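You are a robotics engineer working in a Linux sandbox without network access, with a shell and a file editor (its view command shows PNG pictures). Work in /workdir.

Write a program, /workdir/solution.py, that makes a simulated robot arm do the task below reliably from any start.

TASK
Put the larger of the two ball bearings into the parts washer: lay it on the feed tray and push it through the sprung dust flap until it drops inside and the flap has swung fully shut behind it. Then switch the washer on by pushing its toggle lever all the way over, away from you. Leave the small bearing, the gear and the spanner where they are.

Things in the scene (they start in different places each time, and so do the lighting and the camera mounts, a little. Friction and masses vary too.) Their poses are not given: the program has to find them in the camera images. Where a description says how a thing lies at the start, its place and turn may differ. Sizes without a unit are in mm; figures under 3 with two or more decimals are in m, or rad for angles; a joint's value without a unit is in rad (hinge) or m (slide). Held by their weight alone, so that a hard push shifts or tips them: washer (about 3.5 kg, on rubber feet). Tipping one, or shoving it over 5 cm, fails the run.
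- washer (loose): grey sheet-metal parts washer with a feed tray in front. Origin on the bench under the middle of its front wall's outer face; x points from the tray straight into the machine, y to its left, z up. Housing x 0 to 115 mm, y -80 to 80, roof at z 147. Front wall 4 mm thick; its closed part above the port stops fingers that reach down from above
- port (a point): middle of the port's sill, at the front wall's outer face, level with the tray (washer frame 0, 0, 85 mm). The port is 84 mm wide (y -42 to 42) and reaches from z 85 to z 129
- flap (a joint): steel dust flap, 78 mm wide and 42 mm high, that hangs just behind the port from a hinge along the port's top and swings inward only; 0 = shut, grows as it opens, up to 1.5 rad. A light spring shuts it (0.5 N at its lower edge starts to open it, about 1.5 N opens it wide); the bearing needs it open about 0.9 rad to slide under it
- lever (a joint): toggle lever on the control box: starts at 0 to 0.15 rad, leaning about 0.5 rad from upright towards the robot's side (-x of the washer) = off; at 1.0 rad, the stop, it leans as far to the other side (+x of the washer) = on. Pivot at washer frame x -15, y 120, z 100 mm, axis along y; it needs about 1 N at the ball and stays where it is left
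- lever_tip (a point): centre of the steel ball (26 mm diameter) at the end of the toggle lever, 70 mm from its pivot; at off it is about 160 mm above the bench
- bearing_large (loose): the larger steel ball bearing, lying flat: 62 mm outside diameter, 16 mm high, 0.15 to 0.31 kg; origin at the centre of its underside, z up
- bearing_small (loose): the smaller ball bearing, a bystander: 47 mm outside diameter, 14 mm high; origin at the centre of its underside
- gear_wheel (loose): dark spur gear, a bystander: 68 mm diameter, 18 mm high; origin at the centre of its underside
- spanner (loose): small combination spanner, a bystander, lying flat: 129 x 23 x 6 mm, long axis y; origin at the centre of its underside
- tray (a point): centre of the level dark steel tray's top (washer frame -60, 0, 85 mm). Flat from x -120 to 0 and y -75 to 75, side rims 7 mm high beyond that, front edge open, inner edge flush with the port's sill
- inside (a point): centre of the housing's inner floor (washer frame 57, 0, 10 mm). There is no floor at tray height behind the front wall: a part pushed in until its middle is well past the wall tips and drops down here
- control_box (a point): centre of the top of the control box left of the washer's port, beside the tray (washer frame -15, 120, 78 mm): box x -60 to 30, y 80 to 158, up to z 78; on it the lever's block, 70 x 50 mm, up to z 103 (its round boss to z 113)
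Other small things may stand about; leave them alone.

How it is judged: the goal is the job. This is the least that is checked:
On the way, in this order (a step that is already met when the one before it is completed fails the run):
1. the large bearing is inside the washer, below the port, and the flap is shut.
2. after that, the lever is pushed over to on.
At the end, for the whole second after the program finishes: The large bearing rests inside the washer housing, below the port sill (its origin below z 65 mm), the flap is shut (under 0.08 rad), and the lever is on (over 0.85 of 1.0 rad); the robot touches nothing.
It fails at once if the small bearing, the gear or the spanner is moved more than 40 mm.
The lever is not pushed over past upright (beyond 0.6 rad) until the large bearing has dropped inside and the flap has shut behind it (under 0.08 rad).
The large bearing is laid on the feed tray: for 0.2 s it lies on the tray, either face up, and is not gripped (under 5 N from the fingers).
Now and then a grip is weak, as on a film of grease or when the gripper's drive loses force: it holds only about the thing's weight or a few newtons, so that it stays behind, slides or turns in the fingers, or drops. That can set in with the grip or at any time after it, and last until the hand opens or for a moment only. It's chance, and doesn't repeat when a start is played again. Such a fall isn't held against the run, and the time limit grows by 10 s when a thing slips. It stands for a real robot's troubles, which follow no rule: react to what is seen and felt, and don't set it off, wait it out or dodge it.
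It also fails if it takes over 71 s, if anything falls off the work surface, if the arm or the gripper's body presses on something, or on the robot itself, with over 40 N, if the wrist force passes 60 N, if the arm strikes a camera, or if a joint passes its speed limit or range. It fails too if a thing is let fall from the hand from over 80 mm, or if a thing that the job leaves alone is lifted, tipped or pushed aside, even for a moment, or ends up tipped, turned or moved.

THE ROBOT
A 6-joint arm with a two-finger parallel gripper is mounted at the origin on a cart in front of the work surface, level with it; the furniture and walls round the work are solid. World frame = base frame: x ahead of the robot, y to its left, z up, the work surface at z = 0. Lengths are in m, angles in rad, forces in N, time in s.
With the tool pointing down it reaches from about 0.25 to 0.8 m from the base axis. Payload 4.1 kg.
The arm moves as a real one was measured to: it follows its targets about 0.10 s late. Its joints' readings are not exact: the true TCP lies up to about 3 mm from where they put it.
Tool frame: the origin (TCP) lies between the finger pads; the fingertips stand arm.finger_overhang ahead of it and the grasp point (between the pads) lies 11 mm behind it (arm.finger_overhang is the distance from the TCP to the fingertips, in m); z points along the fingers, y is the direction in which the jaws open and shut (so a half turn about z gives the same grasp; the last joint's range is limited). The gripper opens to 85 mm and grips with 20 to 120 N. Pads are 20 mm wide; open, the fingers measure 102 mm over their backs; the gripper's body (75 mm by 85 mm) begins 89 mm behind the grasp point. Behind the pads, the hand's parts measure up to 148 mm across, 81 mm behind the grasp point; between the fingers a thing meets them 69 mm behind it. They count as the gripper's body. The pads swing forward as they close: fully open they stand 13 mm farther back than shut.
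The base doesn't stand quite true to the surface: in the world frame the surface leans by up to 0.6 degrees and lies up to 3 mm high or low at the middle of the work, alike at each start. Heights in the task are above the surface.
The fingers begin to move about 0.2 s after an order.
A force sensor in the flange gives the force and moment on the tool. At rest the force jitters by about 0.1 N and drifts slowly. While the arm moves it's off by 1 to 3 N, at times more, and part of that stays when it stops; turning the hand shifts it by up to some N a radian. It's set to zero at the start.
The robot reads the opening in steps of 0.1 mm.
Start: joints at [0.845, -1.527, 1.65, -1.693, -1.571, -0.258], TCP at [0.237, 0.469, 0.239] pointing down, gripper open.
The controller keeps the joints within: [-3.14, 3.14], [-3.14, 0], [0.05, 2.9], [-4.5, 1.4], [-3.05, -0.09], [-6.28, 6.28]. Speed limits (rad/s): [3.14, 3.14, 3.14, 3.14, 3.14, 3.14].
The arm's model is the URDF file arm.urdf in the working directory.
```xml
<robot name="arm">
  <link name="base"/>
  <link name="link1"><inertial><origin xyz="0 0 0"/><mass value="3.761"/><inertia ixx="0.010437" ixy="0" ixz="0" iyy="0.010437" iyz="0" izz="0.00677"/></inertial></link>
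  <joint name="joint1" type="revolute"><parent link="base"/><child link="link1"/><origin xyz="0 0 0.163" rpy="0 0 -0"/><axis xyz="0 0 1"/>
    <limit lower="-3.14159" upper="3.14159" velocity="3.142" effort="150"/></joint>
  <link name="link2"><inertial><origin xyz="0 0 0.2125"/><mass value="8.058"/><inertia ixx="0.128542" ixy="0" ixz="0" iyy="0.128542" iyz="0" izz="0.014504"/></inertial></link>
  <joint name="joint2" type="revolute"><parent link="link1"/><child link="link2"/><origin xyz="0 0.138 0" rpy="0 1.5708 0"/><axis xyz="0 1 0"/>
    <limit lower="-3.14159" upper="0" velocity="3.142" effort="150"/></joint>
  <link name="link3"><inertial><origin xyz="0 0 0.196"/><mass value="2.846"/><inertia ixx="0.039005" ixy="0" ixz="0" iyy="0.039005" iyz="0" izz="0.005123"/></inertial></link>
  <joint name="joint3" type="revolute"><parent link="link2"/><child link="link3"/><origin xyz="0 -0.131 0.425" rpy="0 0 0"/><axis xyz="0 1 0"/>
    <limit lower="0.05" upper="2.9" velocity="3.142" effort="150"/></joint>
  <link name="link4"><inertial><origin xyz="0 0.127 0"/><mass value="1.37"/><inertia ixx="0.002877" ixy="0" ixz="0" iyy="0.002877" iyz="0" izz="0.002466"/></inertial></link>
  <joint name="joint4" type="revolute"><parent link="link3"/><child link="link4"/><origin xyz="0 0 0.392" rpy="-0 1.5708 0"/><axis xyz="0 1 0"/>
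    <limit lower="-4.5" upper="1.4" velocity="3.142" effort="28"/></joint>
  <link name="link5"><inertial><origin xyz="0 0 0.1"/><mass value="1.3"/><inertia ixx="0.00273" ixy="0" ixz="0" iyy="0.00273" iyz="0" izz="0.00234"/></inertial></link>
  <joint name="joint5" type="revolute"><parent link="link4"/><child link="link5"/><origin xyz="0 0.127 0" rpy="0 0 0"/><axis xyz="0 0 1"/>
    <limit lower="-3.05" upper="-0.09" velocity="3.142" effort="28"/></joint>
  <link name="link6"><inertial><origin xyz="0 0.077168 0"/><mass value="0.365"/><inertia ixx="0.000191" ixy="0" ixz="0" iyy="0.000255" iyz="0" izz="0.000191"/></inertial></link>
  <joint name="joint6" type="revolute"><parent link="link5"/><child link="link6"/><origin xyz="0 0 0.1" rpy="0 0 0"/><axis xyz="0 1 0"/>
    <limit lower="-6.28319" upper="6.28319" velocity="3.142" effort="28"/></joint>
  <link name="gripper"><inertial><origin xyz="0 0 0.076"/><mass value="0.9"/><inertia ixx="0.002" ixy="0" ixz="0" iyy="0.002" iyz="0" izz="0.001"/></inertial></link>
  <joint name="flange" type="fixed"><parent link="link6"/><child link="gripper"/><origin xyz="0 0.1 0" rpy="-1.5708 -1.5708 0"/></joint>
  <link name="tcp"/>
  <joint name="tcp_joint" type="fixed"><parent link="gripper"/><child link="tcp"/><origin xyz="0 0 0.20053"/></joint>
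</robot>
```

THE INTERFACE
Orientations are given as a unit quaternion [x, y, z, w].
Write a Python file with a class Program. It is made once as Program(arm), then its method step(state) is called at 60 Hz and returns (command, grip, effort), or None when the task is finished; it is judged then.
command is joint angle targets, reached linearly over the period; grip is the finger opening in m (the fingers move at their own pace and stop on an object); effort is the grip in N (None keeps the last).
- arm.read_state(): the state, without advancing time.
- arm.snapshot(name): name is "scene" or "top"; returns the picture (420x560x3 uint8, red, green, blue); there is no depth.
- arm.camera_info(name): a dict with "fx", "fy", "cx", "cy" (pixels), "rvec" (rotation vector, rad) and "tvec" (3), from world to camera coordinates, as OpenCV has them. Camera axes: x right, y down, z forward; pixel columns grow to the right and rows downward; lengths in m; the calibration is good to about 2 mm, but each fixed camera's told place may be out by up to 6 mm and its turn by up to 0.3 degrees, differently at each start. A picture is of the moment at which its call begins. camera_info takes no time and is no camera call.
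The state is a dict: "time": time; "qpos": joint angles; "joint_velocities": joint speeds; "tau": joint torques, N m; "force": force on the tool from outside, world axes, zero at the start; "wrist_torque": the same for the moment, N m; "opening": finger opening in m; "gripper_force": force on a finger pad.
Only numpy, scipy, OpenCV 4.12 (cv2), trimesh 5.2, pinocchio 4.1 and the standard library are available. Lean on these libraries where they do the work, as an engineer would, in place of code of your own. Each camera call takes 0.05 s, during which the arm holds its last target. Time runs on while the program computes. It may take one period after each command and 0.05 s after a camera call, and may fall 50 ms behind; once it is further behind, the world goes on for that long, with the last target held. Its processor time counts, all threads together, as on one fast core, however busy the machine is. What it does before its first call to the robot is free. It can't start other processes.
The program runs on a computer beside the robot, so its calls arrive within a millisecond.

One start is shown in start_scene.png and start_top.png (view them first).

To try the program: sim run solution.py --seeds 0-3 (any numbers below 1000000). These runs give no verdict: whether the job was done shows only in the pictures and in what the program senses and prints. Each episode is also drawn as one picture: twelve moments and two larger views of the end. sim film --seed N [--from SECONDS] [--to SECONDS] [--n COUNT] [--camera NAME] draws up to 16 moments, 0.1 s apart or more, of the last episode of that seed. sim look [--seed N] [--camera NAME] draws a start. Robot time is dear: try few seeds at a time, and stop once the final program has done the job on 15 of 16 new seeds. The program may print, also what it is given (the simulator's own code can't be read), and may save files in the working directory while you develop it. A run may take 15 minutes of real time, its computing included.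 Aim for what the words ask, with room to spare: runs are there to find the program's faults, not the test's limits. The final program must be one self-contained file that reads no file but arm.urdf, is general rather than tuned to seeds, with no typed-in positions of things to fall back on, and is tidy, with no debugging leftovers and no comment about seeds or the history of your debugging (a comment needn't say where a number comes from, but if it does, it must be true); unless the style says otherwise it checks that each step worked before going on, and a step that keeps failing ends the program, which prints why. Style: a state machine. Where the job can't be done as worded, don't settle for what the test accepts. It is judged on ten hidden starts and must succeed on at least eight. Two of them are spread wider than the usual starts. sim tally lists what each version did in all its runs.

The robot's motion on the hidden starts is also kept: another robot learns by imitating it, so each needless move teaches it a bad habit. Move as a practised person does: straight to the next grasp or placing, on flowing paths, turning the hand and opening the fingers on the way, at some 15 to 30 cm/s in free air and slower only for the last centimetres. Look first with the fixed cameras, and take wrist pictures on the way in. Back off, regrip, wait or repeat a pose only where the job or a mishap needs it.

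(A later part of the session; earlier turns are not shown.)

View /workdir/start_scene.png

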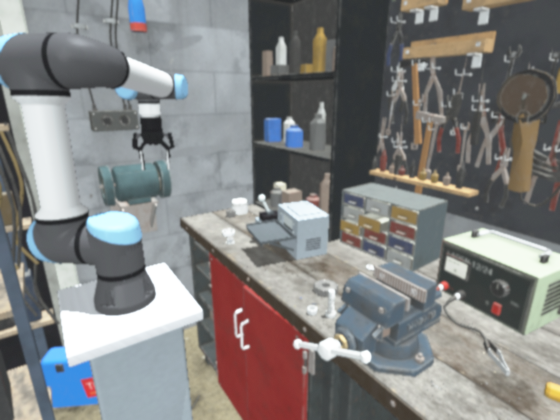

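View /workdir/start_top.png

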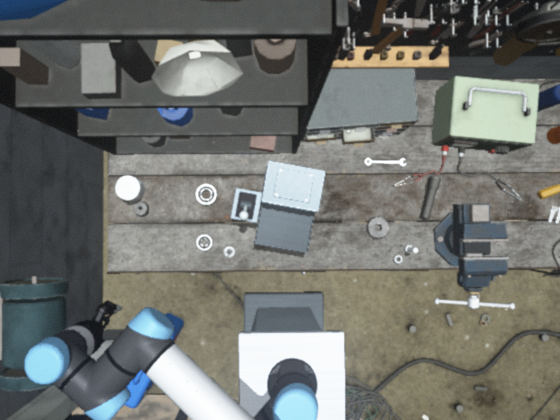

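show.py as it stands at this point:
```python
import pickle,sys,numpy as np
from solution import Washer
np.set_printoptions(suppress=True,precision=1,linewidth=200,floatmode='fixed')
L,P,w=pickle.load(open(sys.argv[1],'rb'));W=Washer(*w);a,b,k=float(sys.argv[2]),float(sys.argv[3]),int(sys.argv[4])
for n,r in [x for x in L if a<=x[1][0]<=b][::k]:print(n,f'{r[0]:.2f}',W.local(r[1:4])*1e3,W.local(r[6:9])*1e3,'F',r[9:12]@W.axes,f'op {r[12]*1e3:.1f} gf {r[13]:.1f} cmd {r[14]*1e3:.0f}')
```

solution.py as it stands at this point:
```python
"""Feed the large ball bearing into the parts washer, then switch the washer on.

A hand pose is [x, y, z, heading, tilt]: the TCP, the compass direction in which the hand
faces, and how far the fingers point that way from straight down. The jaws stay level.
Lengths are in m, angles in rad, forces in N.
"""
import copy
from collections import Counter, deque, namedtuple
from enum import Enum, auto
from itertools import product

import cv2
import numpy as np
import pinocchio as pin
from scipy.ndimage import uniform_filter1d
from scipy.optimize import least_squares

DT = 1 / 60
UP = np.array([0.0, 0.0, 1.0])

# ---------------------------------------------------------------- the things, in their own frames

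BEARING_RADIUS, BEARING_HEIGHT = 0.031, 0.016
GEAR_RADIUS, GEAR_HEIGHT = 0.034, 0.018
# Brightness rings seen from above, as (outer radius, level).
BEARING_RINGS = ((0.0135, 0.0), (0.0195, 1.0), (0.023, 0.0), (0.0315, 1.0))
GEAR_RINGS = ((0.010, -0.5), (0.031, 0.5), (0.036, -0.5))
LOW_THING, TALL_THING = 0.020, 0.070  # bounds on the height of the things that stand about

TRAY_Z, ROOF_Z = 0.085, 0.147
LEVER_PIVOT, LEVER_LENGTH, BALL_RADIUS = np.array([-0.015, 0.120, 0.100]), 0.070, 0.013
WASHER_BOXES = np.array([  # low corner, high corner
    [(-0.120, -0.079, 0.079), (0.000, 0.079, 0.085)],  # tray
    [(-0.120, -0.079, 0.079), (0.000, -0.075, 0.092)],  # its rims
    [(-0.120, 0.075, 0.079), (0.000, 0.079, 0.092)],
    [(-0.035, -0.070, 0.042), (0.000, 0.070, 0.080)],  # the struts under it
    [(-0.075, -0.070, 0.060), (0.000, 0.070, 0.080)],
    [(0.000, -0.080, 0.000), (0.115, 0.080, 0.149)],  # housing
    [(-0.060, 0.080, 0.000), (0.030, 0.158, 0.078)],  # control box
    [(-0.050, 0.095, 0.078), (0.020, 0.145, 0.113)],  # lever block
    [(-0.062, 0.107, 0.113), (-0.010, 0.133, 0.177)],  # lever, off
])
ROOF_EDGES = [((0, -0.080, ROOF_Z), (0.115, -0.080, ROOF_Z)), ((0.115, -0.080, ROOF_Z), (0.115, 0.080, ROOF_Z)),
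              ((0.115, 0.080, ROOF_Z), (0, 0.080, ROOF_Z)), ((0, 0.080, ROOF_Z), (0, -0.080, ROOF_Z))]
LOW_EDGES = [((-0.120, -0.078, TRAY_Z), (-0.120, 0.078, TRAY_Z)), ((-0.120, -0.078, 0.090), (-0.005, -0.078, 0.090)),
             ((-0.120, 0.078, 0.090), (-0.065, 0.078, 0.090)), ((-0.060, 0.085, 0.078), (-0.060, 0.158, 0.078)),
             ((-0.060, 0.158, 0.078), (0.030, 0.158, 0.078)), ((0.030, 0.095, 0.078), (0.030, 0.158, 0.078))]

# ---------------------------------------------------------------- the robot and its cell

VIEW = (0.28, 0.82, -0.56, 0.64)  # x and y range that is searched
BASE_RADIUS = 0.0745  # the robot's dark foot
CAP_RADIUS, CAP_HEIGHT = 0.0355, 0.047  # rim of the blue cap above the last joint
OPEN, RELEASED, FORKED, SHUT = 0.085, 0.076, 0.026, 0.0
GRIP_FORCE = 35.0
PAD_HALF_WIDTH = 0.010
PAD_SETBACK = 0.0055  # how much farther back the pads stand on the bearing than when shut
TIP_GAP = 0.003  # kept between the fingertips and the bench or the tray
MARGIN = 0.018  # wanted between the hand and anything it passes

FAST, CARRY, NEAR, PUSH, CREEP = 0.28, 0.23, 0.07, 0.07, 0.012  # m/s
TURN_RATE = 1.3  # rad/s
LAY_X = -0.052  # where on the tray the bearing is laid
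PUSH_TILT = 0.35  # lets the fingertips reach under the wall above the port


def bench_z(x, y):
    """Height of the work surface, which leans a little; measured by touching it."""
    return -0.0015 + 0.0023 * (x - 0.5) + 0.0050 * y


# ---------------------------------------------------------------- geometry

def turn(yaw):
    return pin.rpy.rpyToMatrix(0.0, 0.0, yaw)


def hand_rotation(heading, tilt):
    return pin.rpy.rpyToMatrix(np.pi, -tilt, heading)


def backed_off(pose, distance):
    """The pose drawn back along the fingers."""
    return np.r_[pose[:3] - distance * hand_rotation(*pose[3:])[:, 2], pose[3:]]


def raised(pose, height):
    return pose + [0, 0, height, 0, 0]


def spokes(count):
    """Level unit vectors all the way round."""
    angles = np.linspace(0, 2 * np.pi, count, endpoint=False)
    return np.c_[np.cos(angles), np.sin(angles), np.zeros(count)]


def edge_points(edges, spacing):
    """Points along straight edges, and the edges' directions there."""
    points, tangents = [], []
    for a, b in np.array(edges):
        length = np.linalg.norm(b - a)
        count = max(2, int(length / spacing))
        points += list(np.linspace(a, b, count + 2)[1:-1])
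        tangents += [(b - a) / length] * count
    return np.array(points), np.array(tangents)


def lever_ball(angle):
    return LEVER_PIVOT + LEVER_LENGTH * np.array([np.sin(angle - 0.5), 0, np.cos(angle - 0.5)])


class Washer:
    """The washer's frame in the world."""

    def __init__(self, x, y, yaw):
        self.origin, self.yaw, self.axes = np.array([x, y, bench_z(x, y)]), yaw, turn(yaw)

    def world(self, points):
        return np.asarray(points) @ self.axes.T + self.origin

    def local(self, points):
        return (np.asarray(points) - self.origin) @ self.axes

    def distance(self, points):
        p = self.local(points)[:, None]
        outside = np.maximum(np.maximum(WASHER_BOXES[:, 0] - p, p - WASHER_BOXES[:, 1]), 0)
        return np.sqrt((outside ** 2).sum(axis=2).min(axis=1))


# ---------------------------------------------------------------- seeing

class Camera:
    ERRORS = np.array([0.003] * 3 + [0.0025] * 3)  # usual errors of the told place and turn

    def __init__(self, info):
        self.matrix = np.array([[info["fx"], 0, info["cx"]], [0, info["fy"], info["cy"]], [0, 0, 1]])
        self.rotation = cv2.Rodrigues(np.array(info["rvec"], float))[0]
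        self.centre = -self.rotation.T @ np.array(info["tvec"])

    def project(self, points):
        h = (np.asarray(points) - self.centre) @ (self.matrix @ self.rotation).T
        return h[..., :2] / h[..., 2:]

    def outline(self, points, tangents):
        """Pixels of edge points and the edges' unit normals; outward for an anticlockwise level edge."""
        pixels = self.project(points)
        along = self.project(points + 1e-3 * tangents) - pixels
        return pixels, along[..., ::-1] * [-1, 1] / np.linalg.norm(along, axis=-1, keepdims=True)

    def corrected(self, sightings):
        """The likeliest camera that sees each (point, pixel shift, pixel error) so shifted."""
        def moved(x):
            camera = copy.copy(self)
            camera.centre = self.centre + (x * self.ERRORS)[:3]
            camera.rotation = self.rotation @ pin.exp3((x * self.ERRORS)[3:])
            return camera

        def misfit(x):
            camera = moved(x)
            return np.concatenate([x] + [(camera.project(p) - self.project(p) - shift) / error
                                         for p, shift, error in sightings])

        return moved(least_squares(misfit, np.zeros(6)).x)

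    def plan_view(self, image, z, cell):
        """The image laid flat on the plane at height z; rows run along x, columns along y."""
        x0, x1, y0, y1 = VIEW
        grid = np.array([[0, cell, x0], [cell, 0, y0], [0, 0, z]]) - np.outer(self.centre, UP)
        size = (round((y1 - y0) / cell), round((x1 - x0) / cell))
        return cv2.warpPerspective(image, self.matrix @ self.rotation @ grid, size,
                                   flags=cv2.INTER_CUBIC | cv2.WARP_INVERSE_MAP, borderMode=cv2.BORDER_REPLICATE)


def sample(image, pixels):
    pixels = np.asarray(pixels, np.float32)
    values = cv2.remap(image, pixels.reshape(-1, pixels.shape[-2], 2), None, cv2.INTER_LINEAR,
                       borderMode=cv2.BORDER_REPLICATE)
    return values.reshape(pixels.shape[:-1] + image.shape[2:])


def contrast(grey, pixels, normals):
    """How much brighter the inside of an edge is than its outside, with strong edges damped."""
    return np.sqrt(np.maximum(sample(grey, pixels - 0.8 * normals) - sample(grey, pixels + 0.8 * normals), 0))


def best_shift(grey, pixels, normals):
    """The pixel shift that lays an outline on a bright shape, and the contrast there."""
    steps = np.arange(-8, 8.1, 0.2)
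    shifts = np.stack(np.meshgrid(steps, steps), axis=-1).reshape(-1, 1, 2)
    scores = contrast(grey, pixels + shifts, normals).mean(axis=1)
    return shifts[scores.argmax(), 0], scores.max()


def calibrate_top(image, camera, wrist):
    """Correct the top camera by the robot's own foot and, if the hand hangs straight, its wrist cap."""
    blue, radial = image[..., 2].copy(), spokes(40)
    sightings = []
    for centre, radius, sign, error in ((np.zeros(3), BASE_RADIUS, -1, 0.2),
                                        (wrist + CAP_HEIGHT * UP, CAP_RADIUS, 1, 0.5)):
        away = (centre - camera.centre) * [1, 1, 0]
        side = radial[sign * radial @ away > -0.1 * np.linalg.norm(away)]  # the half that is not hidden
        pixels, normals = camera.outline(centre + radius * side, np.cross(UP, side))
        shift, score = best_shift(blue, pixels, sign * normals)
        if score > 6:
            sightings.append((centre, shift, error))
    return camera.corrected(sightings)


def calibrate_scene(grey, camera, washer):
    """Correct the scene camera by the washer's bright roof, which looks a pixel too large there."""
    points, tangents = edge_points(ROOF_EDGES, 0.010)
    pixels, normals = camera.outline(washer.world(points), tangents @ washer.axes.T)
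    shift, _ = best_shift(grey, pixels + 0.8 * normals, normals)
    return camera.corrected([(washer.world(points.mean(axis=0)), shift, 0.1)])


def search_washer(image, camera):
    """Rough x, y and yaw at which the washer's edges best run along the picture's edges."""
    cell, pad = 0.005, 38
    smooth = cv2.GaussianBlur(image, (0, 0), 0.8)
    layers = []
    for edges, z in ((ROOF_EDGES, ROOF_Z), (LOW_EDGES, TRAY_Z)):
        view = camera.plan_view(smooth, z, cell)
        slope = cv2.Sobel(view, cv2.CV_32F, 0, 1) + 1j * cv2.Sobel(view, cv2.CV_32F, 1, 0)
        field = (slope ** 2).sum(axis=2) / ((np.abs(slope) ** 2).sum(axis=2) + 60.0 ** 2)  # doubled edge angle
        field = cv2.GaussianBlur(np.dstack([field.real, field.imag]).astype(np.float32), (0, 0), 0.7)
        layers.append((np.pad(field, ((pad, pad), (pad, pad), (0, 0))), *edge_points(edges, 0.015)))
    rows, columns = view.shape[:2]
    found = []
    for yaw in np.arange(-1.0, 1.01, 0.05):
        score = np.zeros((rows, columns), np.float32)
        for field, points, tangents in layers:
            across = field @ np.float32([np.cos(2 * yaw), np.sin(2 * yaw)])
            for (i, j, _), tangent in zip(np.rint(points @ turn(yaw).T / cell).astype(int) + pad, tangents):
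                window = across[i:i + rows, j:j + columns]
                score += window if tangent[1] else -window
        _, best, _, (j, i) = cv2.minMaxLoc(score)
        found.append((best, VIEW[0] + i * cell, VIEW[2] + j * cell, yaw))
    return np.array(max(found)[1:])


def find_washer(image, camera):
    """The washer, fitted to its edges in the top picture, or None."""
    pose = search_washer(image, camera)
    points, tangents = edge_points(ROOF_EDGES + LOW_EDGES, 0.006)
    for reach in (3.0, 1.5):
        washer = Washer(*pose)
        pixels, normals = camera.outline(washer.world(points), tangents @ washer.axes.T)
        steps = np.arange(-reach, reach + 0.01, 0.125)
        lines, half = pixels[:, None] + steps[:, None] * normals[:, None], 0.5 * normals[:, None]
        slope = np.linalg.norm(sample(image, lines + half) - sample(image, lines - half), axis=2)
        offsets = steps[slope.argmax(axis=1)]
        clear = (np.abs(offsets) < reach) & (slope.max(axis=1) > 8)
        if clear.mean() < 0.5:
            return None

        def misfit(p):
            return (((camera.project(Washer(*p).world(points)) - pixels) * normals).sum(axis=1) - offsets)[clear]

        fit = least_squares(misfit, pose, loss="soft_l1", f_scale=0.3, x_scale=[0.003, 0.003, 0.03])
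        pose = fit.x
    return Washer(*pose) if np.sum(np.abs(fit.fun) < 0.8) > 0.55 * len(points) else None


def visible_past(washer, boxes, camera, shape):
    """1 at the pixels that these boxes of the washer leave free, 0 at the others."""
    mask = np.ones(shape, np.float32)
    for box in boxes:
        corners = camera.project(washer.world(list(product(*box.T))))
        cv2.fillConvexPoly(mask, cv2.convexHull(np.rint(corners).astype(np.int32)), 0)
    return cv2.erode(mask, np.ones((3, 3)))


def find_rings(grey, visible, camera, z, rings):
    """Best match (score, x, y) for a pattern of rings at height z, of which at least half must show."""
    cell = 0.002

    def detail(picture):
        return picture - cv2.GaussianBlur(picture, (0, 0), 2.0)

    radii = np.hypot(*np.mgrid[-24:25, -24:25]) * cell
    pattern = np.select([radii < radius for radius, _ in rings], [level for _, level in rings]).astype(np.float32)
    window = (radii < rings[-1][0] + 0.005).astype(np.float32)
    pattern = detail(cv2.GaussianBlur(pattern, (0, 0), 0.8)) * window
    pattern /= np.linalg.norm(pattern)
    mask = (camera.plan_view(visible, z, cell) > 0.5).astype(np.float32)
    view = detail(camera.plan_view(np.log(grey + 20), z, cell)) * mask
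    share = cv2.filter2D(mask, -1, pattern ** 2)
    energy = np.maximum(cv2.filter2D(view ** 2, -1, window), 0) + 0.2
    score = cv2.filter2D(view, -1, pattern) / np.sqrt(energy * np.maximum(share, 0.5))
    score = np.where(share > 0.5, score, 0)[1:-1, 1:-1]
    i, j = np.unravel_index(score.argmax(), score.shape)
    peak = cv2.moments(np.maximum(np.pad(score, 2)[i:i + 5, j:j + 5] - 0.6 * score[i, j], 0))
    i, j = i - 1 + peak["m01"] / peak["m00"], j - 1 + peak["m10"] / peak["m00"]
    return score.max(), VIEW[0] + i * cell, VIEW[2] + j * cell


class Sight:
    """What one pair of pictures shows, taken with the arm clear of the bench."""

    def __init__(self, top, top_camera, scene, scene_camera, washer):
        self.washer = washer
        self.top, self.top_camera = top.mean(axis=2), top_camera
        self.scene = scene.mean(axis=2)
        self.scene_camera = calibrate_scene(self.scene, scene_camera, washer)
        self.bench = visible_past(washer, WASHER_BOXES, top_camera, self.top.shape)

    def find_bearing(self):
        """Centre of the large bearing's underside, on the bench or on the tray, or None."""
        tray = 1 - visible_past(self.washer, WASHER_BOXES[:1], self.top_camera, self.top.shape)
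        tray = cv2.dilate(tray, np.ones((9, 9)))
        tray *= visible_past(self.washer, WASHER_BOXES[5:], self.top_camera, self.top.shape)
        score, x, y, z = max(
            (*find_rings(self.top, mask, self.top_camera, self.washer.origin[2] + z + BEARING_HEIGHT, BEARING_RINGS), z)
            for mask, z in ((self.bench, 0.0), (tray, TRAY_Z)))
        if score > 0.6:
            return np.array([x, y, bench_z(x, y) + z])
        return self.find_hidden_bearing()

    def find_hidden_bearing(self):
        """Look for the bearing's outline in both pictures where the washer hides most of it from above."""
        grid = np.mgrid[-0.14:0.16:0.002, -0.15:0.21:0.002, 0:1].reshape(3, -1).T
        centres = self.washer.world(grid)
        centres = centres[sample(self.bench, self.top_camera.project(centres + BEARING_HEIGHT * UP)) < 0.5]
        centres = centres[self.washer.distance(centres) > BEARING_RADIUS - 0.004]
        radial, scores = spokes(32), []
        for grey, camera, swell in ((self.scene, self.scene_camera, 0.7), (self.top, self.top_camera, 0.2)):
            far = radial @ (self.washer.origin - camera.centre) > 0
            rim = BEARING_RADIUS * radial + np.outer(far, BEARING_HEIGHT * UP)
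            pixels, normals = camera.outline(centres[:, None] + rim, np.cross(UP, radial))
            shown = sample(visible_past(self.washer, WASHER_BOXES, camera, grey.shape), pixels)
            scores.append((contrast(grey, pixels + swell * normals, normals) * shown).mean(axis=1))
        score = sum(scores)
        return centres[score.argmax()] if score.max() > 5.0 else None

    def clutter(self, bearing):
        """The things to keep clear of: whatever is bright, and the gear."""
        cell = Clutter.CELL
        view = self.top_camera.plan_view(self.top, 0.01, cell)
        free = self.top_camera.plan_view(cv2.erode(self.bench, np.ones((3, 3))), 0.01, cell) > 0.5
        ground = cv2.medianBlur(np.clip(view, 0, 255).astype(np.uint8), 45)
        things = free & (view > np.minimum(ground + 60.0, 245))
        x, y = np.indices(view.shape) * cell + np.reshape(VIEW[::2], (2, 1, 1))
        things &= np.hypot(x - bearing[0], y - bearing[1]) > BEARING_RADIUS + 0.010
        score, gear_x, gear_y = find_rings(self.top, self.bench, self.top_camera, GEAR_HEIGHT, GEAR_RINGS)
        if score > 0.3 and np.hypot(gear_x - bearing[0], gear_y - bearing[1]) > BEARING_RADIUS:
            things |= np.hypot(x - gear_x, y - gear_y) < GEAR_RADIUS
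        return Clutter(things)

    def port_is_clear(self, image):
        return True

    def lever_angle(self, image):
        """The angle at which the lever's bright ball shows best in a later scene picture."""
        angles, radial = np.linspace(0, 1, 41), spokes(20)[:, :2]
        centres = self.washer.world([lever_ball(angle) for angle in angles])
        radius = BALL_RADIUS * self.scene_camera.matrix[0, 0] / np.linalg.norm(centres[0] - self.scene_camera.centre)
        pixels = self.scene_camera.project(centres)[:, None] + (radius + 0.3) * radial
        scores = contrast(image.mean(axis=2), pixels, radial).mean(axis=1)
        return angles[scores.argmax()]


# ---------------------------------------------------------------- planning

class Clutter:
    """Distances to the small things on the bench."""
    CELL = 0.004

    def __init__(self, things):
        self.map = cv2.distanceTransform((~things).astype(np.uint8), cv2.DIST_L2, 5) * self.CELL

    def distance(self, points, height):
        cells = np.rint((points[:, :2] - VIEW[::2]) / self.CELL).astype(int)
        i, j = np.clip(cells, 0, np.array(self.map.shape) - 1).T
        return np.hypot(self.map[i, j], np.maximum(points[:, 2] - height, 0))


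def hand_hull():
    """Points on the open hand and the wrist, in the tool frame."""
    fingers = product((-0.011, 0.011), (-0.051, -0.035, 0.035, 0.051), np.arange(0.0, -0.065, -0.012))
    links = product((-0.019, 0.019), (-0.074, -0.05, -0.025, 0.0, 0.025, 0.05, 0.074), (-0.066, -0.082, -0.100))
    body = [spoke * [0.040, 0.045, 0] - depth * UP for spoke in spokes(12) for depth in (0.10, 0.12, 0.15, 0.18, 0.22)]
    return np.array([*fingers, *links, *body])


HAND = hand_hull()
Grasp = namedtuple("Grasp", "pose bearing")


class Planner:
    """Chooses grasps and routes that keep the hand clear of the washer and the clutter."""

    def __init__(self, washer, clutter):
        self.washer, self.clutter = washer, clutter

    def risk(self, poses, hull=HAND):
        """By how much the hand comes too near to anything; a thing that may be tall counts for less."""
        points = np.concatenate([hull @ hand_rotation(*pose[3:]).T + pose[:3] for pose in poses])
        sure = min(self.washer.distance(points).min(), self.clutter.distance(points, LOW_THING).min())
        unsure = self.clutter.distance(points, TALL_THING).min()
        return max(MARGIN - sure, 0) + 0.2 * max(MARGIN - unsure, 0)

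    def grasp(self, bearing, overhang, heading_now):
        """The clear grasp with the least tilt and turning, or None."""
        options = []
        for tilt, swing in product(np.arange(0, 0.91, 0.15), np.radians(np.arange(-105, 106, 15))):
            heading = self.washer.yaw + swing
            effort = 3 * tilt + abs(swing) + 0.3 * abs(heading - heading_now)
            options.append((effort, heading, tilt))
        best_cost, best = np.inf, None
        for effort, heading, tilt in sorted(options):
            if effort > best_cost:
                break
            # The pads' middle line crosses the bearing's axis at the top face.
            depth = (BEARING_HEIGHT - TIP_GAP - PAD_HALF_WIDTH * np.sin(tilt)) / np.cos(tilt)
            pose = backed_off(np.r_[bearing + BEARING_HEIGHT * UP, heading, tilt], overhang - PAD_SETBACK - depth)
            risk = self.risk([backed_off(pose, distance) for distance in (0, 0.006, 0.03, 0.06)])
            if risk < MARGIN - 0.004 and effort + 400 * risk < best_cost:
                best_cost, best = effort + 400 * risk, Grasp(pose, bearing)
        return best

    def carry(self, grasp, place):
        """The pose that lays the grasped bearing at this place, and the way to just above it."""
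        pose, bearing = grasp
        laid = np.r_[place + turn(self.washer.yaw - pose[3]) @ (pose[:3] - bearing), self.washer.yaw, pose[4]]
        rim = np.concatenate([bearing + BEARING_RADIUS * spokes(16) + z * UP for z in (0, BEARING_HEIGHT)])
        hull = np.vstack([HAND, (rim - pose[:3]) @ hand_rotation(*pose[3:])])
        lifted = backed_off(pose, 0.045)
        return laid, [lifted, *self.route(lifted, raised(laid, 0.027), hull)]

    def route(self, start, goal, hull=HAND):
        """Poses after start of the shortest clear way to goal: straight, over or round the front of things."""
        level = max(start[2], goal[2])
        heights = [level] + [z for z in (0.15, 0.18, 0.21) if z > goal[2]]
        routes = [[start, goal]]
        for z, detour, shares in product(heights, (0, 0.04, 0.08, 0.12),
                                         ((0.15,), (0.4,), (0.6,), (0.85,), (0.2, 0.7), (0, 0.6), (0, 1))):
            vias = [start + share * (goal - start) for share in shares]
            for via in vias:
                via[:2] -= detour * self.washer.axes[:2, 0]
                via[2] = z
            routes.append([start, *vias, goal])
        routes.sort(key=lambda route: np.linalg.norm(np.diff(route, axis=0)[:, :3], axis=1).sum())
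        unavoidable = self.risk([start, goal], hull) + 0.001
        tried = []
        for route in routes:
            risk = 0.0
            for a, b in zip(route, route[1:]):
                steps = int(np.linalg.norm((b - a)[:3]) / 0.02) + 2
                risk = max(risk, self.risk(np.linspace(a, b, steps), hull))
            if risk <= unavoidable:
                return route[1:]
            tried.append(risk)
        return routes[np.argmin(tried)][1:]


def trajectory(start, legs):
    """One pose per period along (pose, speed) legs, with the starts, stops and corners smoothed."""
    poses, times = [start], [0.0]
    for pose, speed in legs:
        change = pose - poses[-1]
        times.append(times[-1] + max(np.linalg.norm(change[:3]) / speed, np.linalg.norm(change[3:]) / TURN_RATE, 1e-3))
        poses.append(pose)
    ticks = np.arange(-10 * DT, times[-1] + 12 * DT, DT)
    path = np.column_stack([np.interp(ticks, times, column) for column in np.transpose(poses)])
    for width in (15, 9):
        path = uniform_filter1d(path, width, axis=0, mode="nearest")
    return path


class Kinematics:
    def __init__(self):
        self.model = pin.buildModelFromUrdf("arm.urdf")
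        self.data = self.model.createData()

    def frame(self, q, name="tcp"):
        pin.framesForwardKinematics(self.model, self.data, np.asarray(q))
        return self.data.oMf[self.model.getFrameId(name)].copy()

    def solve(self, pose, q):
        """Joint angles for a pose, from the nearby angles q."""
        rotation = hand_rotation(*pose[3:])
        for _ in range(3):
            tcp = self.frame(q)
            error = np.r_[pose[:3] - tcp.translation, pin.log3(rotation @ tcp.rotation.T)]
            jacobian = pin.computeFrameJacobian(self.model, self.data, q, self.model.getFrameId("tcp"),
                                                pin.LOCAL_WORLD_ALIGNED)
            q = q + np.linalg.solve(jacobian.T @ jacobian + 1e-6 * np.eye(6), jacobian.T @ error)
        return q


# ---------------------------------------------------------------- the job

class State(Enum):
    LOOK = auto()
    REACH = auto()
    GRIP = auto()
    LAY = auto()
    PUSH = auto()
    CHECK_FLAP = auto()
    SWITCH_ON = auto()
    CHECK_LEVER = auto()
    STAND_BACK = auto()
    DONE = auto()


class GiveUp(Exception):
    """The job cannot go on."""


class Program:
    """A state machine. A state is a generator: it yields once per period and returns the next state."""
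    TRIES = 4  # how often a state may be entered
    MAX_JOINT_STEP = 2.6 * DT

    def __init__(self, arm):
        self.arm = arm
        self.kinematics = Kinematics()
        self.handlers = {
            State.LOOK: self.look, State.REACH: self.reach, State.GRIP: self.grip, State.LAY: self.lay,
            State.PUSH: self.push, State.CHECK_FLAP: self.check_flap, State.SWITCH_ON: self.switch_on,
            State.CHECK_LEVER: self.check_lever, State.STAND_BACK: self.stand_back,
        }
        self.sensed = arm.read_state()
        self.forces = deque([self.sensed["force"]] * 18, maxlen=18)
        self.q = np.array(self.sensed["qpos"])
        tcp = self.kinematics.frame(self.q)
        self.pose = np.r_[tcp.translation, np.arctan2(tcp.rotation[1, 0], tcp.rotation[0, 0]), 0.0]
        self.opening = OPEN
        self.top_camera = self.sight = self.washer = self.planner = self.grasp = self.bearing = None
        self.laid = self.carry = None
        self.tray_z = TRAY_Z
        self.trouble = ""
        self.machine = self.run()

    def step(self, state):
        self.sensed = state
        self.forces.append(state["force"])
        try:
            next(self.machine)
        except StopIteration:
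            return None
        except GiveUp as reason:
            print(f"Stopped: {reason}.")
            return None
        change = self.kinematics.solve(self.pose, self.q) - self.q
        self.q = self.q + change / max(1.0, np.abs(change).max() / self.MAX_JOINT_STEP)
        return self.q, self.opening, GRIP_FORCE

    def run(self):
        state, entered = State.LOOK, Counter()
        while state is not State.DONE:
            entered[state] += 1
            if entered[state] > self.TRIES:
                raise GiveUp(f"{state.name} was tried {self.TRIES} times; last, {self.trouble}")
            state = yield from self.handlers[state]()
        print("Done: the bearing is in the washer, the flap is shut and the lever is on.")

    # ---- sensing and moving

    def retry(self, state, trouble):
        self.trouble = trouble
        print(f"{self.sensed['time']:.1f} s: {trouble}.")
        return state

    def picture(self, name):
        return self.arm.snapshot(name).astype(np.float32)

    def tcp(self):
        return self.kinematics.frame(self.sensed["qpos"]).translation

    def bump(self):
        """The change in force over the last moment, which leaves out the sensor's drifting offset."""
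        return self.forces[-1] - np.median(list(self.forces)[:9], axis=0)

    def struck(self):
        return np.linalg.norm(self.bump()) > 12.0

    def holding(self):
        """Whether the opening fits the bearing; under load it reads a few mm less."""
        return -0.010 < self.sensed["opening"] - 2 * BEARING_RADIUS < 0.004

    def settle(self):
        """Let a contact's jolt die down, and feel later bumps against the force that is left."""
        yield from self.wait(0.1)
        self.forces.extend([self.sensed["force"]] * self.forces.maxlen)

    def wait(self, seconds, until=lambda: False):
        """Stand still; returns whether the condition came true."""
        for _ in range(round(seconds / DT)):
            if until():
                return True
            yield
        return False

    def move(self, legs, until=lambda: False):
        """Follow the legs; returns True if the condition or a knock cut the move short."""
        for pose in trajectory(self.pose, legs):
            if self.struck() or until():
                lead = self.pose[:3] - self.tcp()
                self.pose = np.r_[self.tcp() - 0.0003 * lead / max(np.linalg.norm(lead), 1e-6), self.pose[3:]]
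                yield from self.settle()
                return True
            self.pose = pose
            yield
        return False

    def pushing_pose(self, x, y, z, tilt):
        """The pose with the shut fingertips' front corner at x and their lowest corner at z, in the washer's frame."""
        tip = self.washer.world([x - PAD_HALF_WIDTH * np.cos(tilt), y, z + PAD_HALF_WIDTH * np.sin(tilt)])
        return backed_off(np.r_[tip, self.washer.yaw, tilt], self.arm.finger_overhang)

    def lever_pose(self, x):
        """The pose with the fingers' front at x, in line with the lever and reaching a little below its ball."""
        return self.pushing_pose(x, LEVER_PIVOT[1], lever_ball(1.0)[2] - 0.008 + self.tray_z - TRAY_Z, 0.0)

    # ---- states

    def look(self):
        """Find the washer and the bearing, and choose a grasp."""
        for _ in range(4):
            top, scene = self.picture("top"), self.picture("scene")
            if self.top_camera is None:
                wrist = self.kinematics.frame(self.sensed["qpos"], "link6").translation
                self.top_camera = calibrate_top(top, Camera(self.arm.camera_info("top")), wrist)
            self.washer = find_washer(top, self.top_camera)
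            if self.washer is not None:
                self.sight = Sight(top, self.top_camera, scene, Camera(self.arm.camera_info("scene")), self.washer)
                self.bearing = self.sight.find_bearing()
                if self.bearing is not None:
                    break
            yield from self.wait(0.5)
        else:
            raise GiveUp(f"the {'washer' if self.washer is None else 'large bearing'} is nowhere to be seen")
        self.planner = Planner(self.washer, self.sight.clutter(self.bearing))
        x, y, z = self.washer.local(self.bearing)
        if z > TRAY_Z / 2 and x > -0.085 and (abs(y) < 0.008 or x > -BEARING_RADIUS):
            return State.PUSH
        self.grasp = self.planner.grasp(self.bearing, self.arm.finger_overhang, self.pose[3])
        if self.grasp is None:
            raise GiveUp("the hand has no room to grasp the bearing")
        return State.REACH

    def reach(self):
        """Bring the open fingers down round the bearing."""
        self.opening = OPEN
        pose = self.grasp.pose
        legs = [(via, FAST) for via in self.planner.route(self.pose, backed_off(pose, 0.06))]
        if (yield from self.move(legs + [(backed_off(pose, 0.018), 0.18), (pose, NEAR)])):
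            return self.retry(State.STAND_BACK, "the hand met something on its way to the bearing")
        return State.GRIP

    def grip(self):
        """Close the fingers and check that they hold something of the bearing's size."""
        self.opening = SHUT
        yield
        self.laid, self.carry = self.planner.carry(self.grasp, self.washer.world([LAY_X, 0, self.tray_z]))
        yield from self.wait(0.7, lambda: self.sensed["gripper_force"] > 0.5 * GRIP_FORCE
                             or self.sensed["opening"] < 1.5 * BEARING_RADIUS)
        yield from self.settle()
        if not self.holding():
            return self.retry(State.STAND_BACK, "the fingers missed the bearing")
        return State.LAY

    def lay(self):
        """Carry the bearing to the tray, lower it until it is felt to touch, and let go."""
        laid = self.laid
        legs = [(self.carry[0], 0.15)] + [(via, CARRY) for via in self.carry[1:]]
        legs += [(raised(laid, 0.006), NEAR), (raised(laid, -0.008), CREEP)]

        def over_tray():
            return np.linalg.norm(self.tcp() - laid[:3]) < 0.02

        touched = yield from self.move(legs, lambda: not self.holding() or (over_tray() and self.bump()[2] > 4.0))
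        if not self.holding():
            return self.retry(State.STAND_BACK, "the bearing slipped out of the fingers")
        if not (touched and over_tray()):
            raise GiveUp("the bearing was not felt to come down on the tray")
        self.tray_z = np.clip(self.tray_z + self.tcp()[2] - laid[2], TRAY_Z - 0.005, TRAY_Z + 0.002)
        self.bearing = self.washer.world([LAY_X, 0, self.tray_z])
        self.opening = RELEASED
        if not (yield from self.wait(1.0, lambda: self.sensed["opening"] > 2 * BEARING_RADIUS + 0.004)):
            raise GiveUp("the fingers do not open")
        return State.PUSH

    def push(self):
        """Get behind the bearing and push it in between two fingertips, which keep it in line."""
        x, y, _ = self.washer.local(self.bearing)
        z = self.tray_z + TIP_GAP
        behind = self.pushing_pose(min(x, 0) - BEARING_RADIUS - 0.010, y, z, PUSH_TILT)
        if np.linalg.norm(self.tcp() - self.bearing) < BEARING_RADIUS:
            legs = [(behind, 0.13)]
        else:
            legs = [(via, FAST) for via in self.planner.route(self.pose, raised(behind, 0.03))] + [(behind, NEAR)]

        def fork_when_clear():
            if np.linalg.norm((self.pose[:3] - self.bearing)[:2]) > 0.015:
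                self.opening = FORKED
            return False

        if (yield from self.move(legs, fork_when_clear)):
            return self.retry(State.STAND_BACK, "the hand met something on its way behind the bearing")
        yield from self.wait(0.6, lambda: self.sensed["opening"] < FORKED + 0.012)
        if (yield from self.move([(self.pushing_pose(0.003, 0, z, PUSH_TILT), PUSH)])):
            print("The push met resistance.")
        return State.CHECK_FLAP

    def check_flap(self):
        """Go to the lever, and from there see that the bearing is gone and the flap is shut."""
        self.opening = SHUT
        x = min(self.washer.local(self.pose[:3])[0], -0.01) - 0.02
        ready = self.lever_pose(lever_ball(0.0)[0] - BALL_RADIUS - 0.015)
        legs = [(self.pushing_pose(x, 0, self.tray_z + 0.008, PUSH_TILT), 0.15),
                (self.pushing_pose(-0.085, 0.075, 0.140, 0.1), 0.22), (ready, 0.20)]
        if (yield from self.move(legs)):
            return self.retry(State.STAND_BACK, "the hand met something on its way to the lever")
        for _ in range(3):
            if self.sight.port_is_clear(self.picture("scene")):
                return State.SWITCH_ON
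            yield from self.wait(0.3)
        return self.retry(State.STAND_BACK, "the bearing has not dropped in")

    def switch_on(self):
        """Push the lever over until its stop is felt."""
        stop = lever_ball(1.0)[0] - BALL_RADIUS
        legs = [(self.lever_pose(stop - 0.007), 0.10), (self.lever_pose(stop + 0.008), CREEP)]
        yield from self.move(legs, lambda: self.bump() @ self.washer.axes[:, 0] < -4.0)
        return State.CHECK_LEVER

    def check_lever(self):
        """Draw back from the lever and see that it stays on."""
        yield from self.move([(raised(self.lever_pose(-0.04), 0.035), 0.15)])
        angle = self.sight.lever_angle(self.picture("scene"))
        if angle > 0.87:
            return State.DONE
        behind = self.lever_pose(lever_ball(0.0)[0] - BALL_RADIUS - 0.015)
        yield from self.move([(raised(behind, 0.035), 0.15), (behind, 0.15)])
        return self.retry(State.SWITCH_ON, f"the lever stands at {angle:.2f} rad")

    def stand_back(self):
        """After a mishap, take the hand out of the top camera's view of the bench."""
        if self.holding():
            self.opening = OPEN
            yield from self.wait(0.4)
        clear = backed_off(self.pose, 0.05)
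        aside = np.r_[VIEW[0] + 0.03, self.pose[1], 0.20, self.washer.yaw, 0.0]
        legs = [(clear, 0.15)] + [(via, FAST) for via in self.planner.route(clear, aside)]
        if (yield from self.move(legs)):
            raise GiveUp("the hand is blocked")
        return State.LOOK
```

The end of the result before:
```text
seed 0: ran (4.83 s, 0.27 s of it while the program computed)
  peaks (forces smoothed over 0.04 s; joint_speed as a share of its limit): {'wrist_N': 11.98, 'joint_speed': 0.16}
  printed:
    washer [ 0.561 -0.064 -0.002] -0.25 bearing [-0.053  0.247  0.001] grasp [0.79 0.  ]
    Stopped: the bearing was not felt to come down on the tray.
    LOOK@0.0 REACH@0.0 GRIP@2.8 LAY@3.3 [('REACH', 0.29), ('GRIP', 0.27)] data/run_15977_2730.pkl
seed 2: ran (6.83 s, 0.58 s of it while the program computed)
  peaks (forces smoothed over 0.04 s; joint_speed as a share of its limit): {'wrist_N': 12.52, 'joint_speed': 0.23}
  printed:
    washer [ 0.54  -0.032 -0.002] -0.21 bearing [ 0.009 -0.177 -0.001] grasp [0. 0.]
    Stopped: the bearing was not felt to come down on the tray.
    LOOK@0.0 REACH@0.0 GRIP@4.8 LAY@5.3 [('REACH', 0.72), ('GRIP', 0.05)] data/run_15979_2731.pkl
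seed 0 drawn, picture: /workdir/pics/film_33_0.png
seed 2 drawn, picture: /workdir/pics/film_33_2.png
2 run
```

```bash
cd /workdir; python show.py data/run_15977_2730.pkl 2.6 5 1; python show.py data/run_15979_2731.pkl 5 7 1
```

```text
REACH 2.61 [-53.0 246.9   8.2] [-53.1 246.9  12.9] F [ 3.4 -0.7 -0.5] op 85.0 gf 0.0 cmd 85
REACH 2.62 [-53.0 246.9   7.8] [-53.1 246.9  12.0] F [ 3.4 -0.9 -0.3] op 85.0 gf 0.0 cmd 85
REACH 2.64 [-53.0 246.9   7.5] [-53.0 246.9  11.2] F [ 3.4 -0.5 -0.5] op 85.0 gf 0.0 cmd 85
REACH 2.66 [-53.0 246.9   7.3] [-53.1 246.9  10.4] F [ 3.2 -0.5 -0.2] op 85.0 gf 0.0 cmd 85
REACH 2.67 [-53.0 246.9   7.1] [-53.1 246.9   9.8] F [ 3.1 -0.3 -0.5] op 85.0 gf 0.0 cmd 85
REACH 2.69 [-53.0 246.9   7.0] [-53.1 246.9   9.2] F [ 2.9 -0.7 -0.5] op 85.0 gf 0.0 cmd 85
REACH 2.71 [-53.0 246.9   6.9] [-53.1 246.8   8.7] F [ 2.9 -0.7 -0.6] op 85.0 gf 0.0 cmd 85
REACH 2.73 [-53.0 246.9   6.8] [-53.1 246.9   8.2] F [ 2.9 -0.6 -1.0] op 85.0 gf 0.0 cmd 85
REACH 2.74 [-53.0 246.9   6.8] [-53.1 246.9   7.9] F [ 3.0 -0.7 -0.8] op 85.0 gf 0.0 cmd 85
REACH 2.76 [-53.0 246.9   6.8] [-53.1 246.9   7.6] F [ 3.1 -0.5 -0.6] op 85.0 gf 0.0 cmd 85
GRIP 2.77 [-53.0 246.9   6.8] [-53.1 246.9   7.4] F [ 3.1 -0.8 -0.7] op 85.0 gf 0.0 cmd 0
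GRIP 2.79 [-53.0 246.9   6.8] [-53.1 246.9   7.2] F [ 3.0 -0.4 -0.3] op 85.0 gf 0.0 cmd 0
GRIP 2.93 [-53.0 246.9   6.8] [-53.0 246.9   6.8] F [ 3.2 -0.8 -0.1] op 85.0 gf 0.0 cmd 0
GRIP 2.95 [-53.0 246.9   6.8] [-53.0 246.9   6.8] F [ 3.0 -0.7 -0.1] op 85.0 gf 0.0 cmd 0
GRIP 2.97 [-53.0 246.9   6.8] [-53.0 246.9   6.8] F [ 2.9 -0.7  0.4] op 85.0 gf 0.0 cmd 0
GRIP 2.98 [-53.0 246.9   6.8] [-53.0 246.9   6.8] F [ 3.2 -0.6  0.1] op 84.5 gf 0.0 cmd 0
GRIP 3.00 [-53.0 246.9   6.8] [-53.0 246.9   6.8] F [ 3.3 -1.1 -0.2] op 82.6 gf 0.0 cmd 0
GRIP 3.02 [-53.0 246.9   6.8] [-53.0 246.9   6.8] F [ 3.0 -1.0  0.1] op 80.3 gf 0.0 cmd 0
GRIP 3.03 [-53.0 246.9   6.8] [-53.0 246.9   6.8] F [ 3.2 -0.9 -0.6] op 77.9 gf 0.0 cmd 0
GRIP 3.05 [-53.0 246.9   6.8] [-53.0 246.9   6.8] F [ 3.2 -0.8 -0.3] op 75.3 gf 0.0 cmd 0
GRIP 3.07 [-53.0 246.9   6.8] [-53.0 246.9   6.8] F [ 3.0 -0.8 -0.1] op 72.8 gf 0.0 cmd 0
GRIP 3.08 [-53.0 246.9   6.8] [-53.0 246.9   6.8] F [ 3.2 -0.9 -0.4] op 70.4 gf 0.0 cmd 0
GRIP 3.10 [-53.0 246.9   6.8] [-53.0 246.9   6.8] F [ 3.1 -0.5 -0.2] op 67.9 gf 0.0 cmd 0
GRIP 3.12 [-53.0 246.9   6.8] [-53.0 246.9   6.8] F [ 3.4 -0.9 -0.2] op 65.3 gf 0.0 cmd 0
GRIP 3.13 [-53.0 246.9   6.8] [-53.0 246.9   6.8] F [ 2.9 -0.6 -0.4] op 62.8 gf 0.0 cmd 0
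GRIP 3.15 [-53.0 246.9   6.8] [-53.0 246.9   6.8] F [-1.0  3.6  5.6] op 60.4 gf 5.5 cmd 0
GRIP 3.17 [-53.0 246.9   6.8] [-52.9 247.0   7.0] F [-5.2 -4.5 27.0] op 58.4 gf 32.9 cmd 0
GRIP 3.18 [-53.0 246.9   6.8] [-52.6 247.1   7.5] F [ 2.5 -0.7  9.1] op 58.0 gf 37.3 cmd 0
GRIP 3.20 [-53.0 246.9   6.8] [-52.5 247.1   7.5] F [ 1.4 -1.4  7.6] op 58.0 gf 37.0 cmd 0
GRIP 3.22 [-53.0 246.9   6.8] [-52.6 247.1   7.5] F [ 2.3 -1.0  9.0] op 58.0 gf 37.2 cmd 0
GRIP 3.23 [-53.0 246.9   6.8] [-52.5 247.1   7.5] F [ 1.9 -1.2  8.2] op 58.0 gf 37.2 cmd 0
GRIP 3.25 [-53.0 246.9   6.8] [-52.6 247.1   7.5] F [ 2.1 -1.1  8.8] op 58.0 gf 37.2 cmd 0
LAY 3.27 [-53.0 246.9   6.8] [-52.6 247.1   7.5] F [ 2.1 -0.8  8.8] op 58.0 gf 37.2 cmd 0
LAY 3.28 [-53.0 246.9   6.9] [-52.6 247.1   7.5] F [ 1.8 -1.1  8.7] op 58.0 gf 37.2 cmd 0
LAY 3.30 [-53.0 246.9   7.0] [-52.6 247.1   7.5] F [ 2.1 -0.9  8.5] op 58.0 gf 37.2 cmd 0
LAY 3.32 [-53.0 246.9   7.2] [-52.5 247.1   7.5] F [ 2.1 -1.1  8.3] op 58.0 gf 37.2 cmd 0
LAY 3.33 [-53.0 246.9   7.4] [-52.6 247.1   7.5] F [ 2.4 -0.7  7.8] op 58.0 gf 37.1 cmd 0
LAY 3.35 [-53.0 246.9   7.8] [-52.6 247.1   7.5] F [ 3.0 -0.5  7.0] op 58.0 gf 37.0 cmd 0
LAY 3.37 [-53.0 246.9   8.3] [-52.6 247.1   7.5] F [ 3.7 -0.4  4.8] op 58.0 gf 36.8 cmd 0
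LAY 3.38 [-53.0 246.9   9.0] [-52.6 247.1   7.6] F [ 4.1 -0.1  2.3] op 58.0 gf 36.7 cmd 0
LAY 3.40 [-53.0 246.9   9.8] [-52.7 247.1   7.6] F [ 3.8 -0.4  0.6] op 58.0 gf 37.2 cmd 0
LAY 3.42 [-53.0 246.9  10.8] [-52.8 247.0   7.7] F [ 3.3 -0.6 -2.3] op 57.9 gf 37.8 cmd 0
LAY 3.43 [-52.9 246.9   7.5] [-52.9 246.9   7.8] F [ 2.8 -0.7 -3.4] op 57.9 gf 37.9 cmd 0
LAY 3.45 [-52.9 246.9   7.5] [-53.1 246.9   8.1] F [ 2.6 -0.8 -3.3] op 57.9 gf 37.9 cmd 0
LAY 3.47 [-52.9 246.9   7.5] [-53.2 246.8   8.4] F [ 1.6 -0.8 -2.1] op 57.9 gf 37.9 cmd 0
LAY 3.48 [-52.9 246.9   7.5] [-53.1 246.9   8.6] F [ 2.8 -0.2 -0.5] op 57.9 gf 37.9 cmd 0
LAY 3.50 [-52.9 246.9   7.5] [-53.0 246.9   8.6] F [ 3.0 -0.1 -1.6] op 57.9 gf 37.9 cmd 0
LAY 3.52 [-52.9 246.9   7.5] [-53.0 246.9   8.4] F [ 2.7 -0.3 -2.4] op 57.9 gf 37.9 cmd 0
LAY 3.53 [-52.9 246.9   7.5] [-53.0 246.9   8.2] F [ 2.9 -0.0 -2.8] op 57.9 gf 37.9 cmd 0
GRIP 5.00 [   8.6 -177.3    4.6] [   8.6 -177.3    4.6] F [-0.9 -1.0 -0.0] op 83.6 gf 0.0 cmd 0
GRIP 5.02 [   8.6 -177.3    4.6] [   8.6 -177.3    4.6] F [-1.0 -0.8 -0.3] op 81.4 gf 0.0 cmd 0
GRIP 5.03 [   8.6 -177.3    4.6] [   8.6 -177.3    4.6] F [-1.3 -1.1 -0.4] op 79.1 gf 0.0 cmd 0
GRIP 5.05 [   8.6 -177.3    4.6] [   8.6 -177.3    4.6] F [-1.1 -1.2  0.1] op 76.6 gf 0.0 cmd 0
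GRIP 5.07 [   8.6 -177.3    4.6] [   8.6 -177.3    4.5] F [-1.2 -1.5 -0.2] op 74.1 gf 0.0 cmd 0
GRIP 5.08 [   8.6 -177.3    4.6] [   8.6 -177.3    4.6] F [-0.8 -1.3 -0.1] op 71.6 gf 0.0 cmd 0
GRIP 5.10 [   8.6 -177.3    4.6] [   8.6 -177.3    4.6] F [-0.7 -1.2 -0.0] op 69.1 gf 0.0 cmd 0
GRIP 5.12 [   8.6 -177.3    4.6] [   8.6 -177.3    4.6] F [-0.9 -1.4  0.0] op 66.5 gf 0.0 cmd 0
GRIP 5.13 [   8.6 -177.3    4.6] [   8.6 -177.3    4.5] F [-0.9 -1.2 -0.1] op 64.1 gf 0.0 cmd 0
GRIP 5.15 [   8.6 -177.3    4.6] [   8.6 -177.3    4.6] F [-0.9 -1.2 -0.0] op 61.6 gf 0.1 cmd 0
GRIP 5.17 [   8.6 -177.3    4.6] [   8.6 -177.4    4.6] F [-11.3  -0.1  32.1] op 59.4 gf 22.4 cmd 0
GRIP 5.18 [   8.6 -177.3    4.6] [   8.9 -177.5    5.0] F [-0.8 -1.3 11.3] op 58.3 gf 36.4 cmd 0
GRIP 5.20 [   8.6 -177.3    4.6] [   9.1 -177.6    5.2] F [-3.8 -0.4  8.5] op 58.3 gf 36.3 cmd 0
GRIP 5.22 [   8.6 -177.3    4.6] [   9.1 -177.5    5.2] F [-3.2 -1.2  9.2] op 58.3 gf 36.3 cmd 0
GRIP 5.23 [   8.6 -177.3    4.6] [   9.0 -177.5    5.2] F [-2.7 -1.0  9.5] op 58.3 gf 36.3 cmd 0
GRIP 5.25 [   8.6 -177.3    4.6] [   9.1 -177.6    5.2] F [-2.9 -1.0  9.5] op 58.3 gf 36.3 cmd 0
LAY 5.27 [   8.6 -177.3    4.6] [   9.0 -177.5    5.2] F [-2.6 -1.2  9.3] op 58.3 gf 36.3 cmd 0
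LAY 5.28 [   8.6 -177.3    4.6] [   9.0 -177.6    5.2] F [-2.9 -1.3  9.9] op 58.3 gf 36.3 cmd 0
LAY 5.30 [   8.6 -177.3    4.7] [   9.1 -177.5    5.2] F [-2.8 -1.0  9.3] op 58.3 gf 36.3 cmd 0
LAY 5.32 [   8.6 -177.3    4.9] [   9.1 -177.6    5.2] F [-2.4 -0.9  9.0] op 58.3 gf 36.3 cmd 0
LAY 5.33 [   8.6 -177.3    5.2] [   9.1 -177.6    5.2] F [-2.3 -1.3  8.4] op 58.3 gf 36.2 cmd 0
LAY 5.35 [   8.6 -177.3    5.6] [   9.0 -177.6    5.2] F [-1.8 -1.3  7.3] op 58.3 gf 36.1 cmd 0
LAY 5.37 [   8.6 -177.3    6.1] [   9.0 -177.5    5.3] F [-0.9 -1.6  5.1] op 58.2 gf 36.2 cmd 0
LAY 5.38 [   8.6 -177.3    6.8] [   9.0 -177.5    5.3] F [-0.0 -2.1  2.3] op 58.2 gf 36.8 cmd 0
LAY 5.40 [   8.6 -177.3    7.6] [   8.9 -177.5    5.4] F [-0.6 -1.5  0.1] op 58.1 gf 37.3 cmd 0
LAY 5.42 [   8.6 -177.3    8.6] [   8.8 -177.4    5.4] F [-1.6 -1.0 -2.6] op 58.1 gf 38.0 cmd 0
LAY 5.43 [   8.6 -177.4    5.3] [   8.6 -177.4    5.6] F [-1.6 -0.8 -3.3] op 58.1 gf 38.0 cmd 0
LAY 5.45 [   8.6 -177.4    5.3] [   8.5 -177.3    5.8] F [-1.3 -1.2 -3.8] op 58.1 gf 38.0 cmd 0
LAY 5.47 [   8.6 -177.4    5.3] [   8.4 -177.2    6.1] F [-2.3 -1.1 -2.1] op 58.1 gf 38.0 cmd 0
LAY 5.48 [   8.6 -177.4    5.3] [   8.5 -177.3    6.3] F [-1.2 -0.8 -1.1] op 58.1 gf 38.0 cmd 0
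LAY 5.50 [   8.6 -177.4    5.3] [   8.6 -177.3    6.3] F [-1.3 -1.6 -2.2] op 58.1 gf 38.0 cmd 0
LAY 5.52 [   8.6 -177.4    5.3] [   8.6 -177.3    6.1] F [-1.5 -1.3 -2.2] op 58.1 gf 38.0 cmd 0
LAY 5.53 [   8.6 -177.4    5.3] [   8.6 -177.3    5.9] F [-1.7 -1.2 -2.8] op 58.1 gf 38.0 cmd 0
```

```bash
cd /workdir; python - <<'E'
s=open('solution.py').read()
def rep(a,b):
    global s
    assert s.count(a)==1,a
    s=s.replace(a,b)
rep("""        return np.linalg.norm(self.bump()) > 12.0
""","""        \"\"\"Whether a force has suddenly come on, as against one that has been relieved.\"\"\"
        force, bump = self.forces[-1], self.bump()
        return np.linalg.norm(bump) > 10.0 and np.linalg.norm(force) > np.linalg.norm(force - bump)
""")
rep("""        sure = min(self.washer.distance(points).min(), self.clutter.distance(points, LOW_THING).min())
        unsure = self.clutter.distance(points, TALL_THING).min()
        return max(MARGIN - sure, 0) + 0.2 * max(MARGIN - unsure, 0)
""","""        low = points[points[:, 2] < TALL_THING + MARGIN]
        near = points[np.all(np.abs(self.washer.local(points) - self.middle) < self.extent, axis=1)]
        sure = np.r_[MARGIN, self.washer.distance(near), self.clutter.distance(low, LOW_THING)].min()
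        unsure = np.r_[MARGIN, self.clutter.distance(low, TALL_THING)].min()
        return MARGIN - sure + 0.2 * (MARGIN - unsure)
""")
rep("""        self.washer, self.clutter = washer, clutter
""","""        self.washer, self.clutter = washer, clutter
        low, high = WASHER_BOXES.min(axis=(0, 1)), WASHER_BOXES.max(axis=(0, 1))
        self.middle, self.extent = (low + high) / 2, (high - low) / 2 + MARGIN
""")
open('solution.py','w').write(s)
E
cat solution.py wrap.txt > dev.py; sim run dev.py --seeds 0,2
```

```text
seed 0: ran (16.72 s, 0.12 s of it while the program computed)
  peaks (forces smoothed over 0.04 s; joint_speed as a share of its limit): {'wrist_N': 11.97, 'joint_speed': 0.35}
  printed:
    washer [ 0.561 -0.064 -0.002] -0.25 bearing [-0.053  0.247  0.001] grasp [0.79 0.  ]
    tray_z 84.0
    lever stop at -61.0
    12.7 s: the lever stands at 0.20 rad.
    lever seen 0.2
    lever stop at 1.9
    lever seen 0.9500000000000001
    Done: the bearing is in the washer, the flap is shut and the lever is on.
    LOOK@0.0 REACH@0.0 GRIP@2.8 LAY@3.2 PUSH@6.7 CHECK_FLAP@9.2 SWITCH_ON@10.5 CHECK_LEVER@11.1 SWITCH_ON@12.7 CHECK_LEVER@14.6 [('REACH', 0.22), ('GRIP', 0.05)] data/run_16037_2926.pkl
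seed 2: ran (15.72 s, 0.2 s of it while the program computed)
  peaks (forces smoothed over 0.04 s; joint_speed as a share of its limit): {'wrist_N': 12.51, 'joint_speed': 0.34}
  printed:
    washer [ 0.54  -0.032 -0.002] -0.21 bearing [ 0.009 -0.177 -0.001] grasp [0. 0.]
    tray_z 84.0
    lever stop at 1.2
    lever seen 0.925
    Done: the bearing is in the washer, the flap is shut and the lever is on.
    LOOK@0.0 REACH@0.0 GRIP@4.4 LAY@4.9 PUSH@7.8 CHECK_FLAP@10.4 SWITCH_ON@11.7 CHECK_LEVER@13.6 [('REACH', 0.4)] data/run_16037_2927.pkl
seed 0 drawn, picture: /workdir/pics/film_35_0.png
seed 2 drawn, picture: /workdir/pics/film_35_2.png
2 run
```

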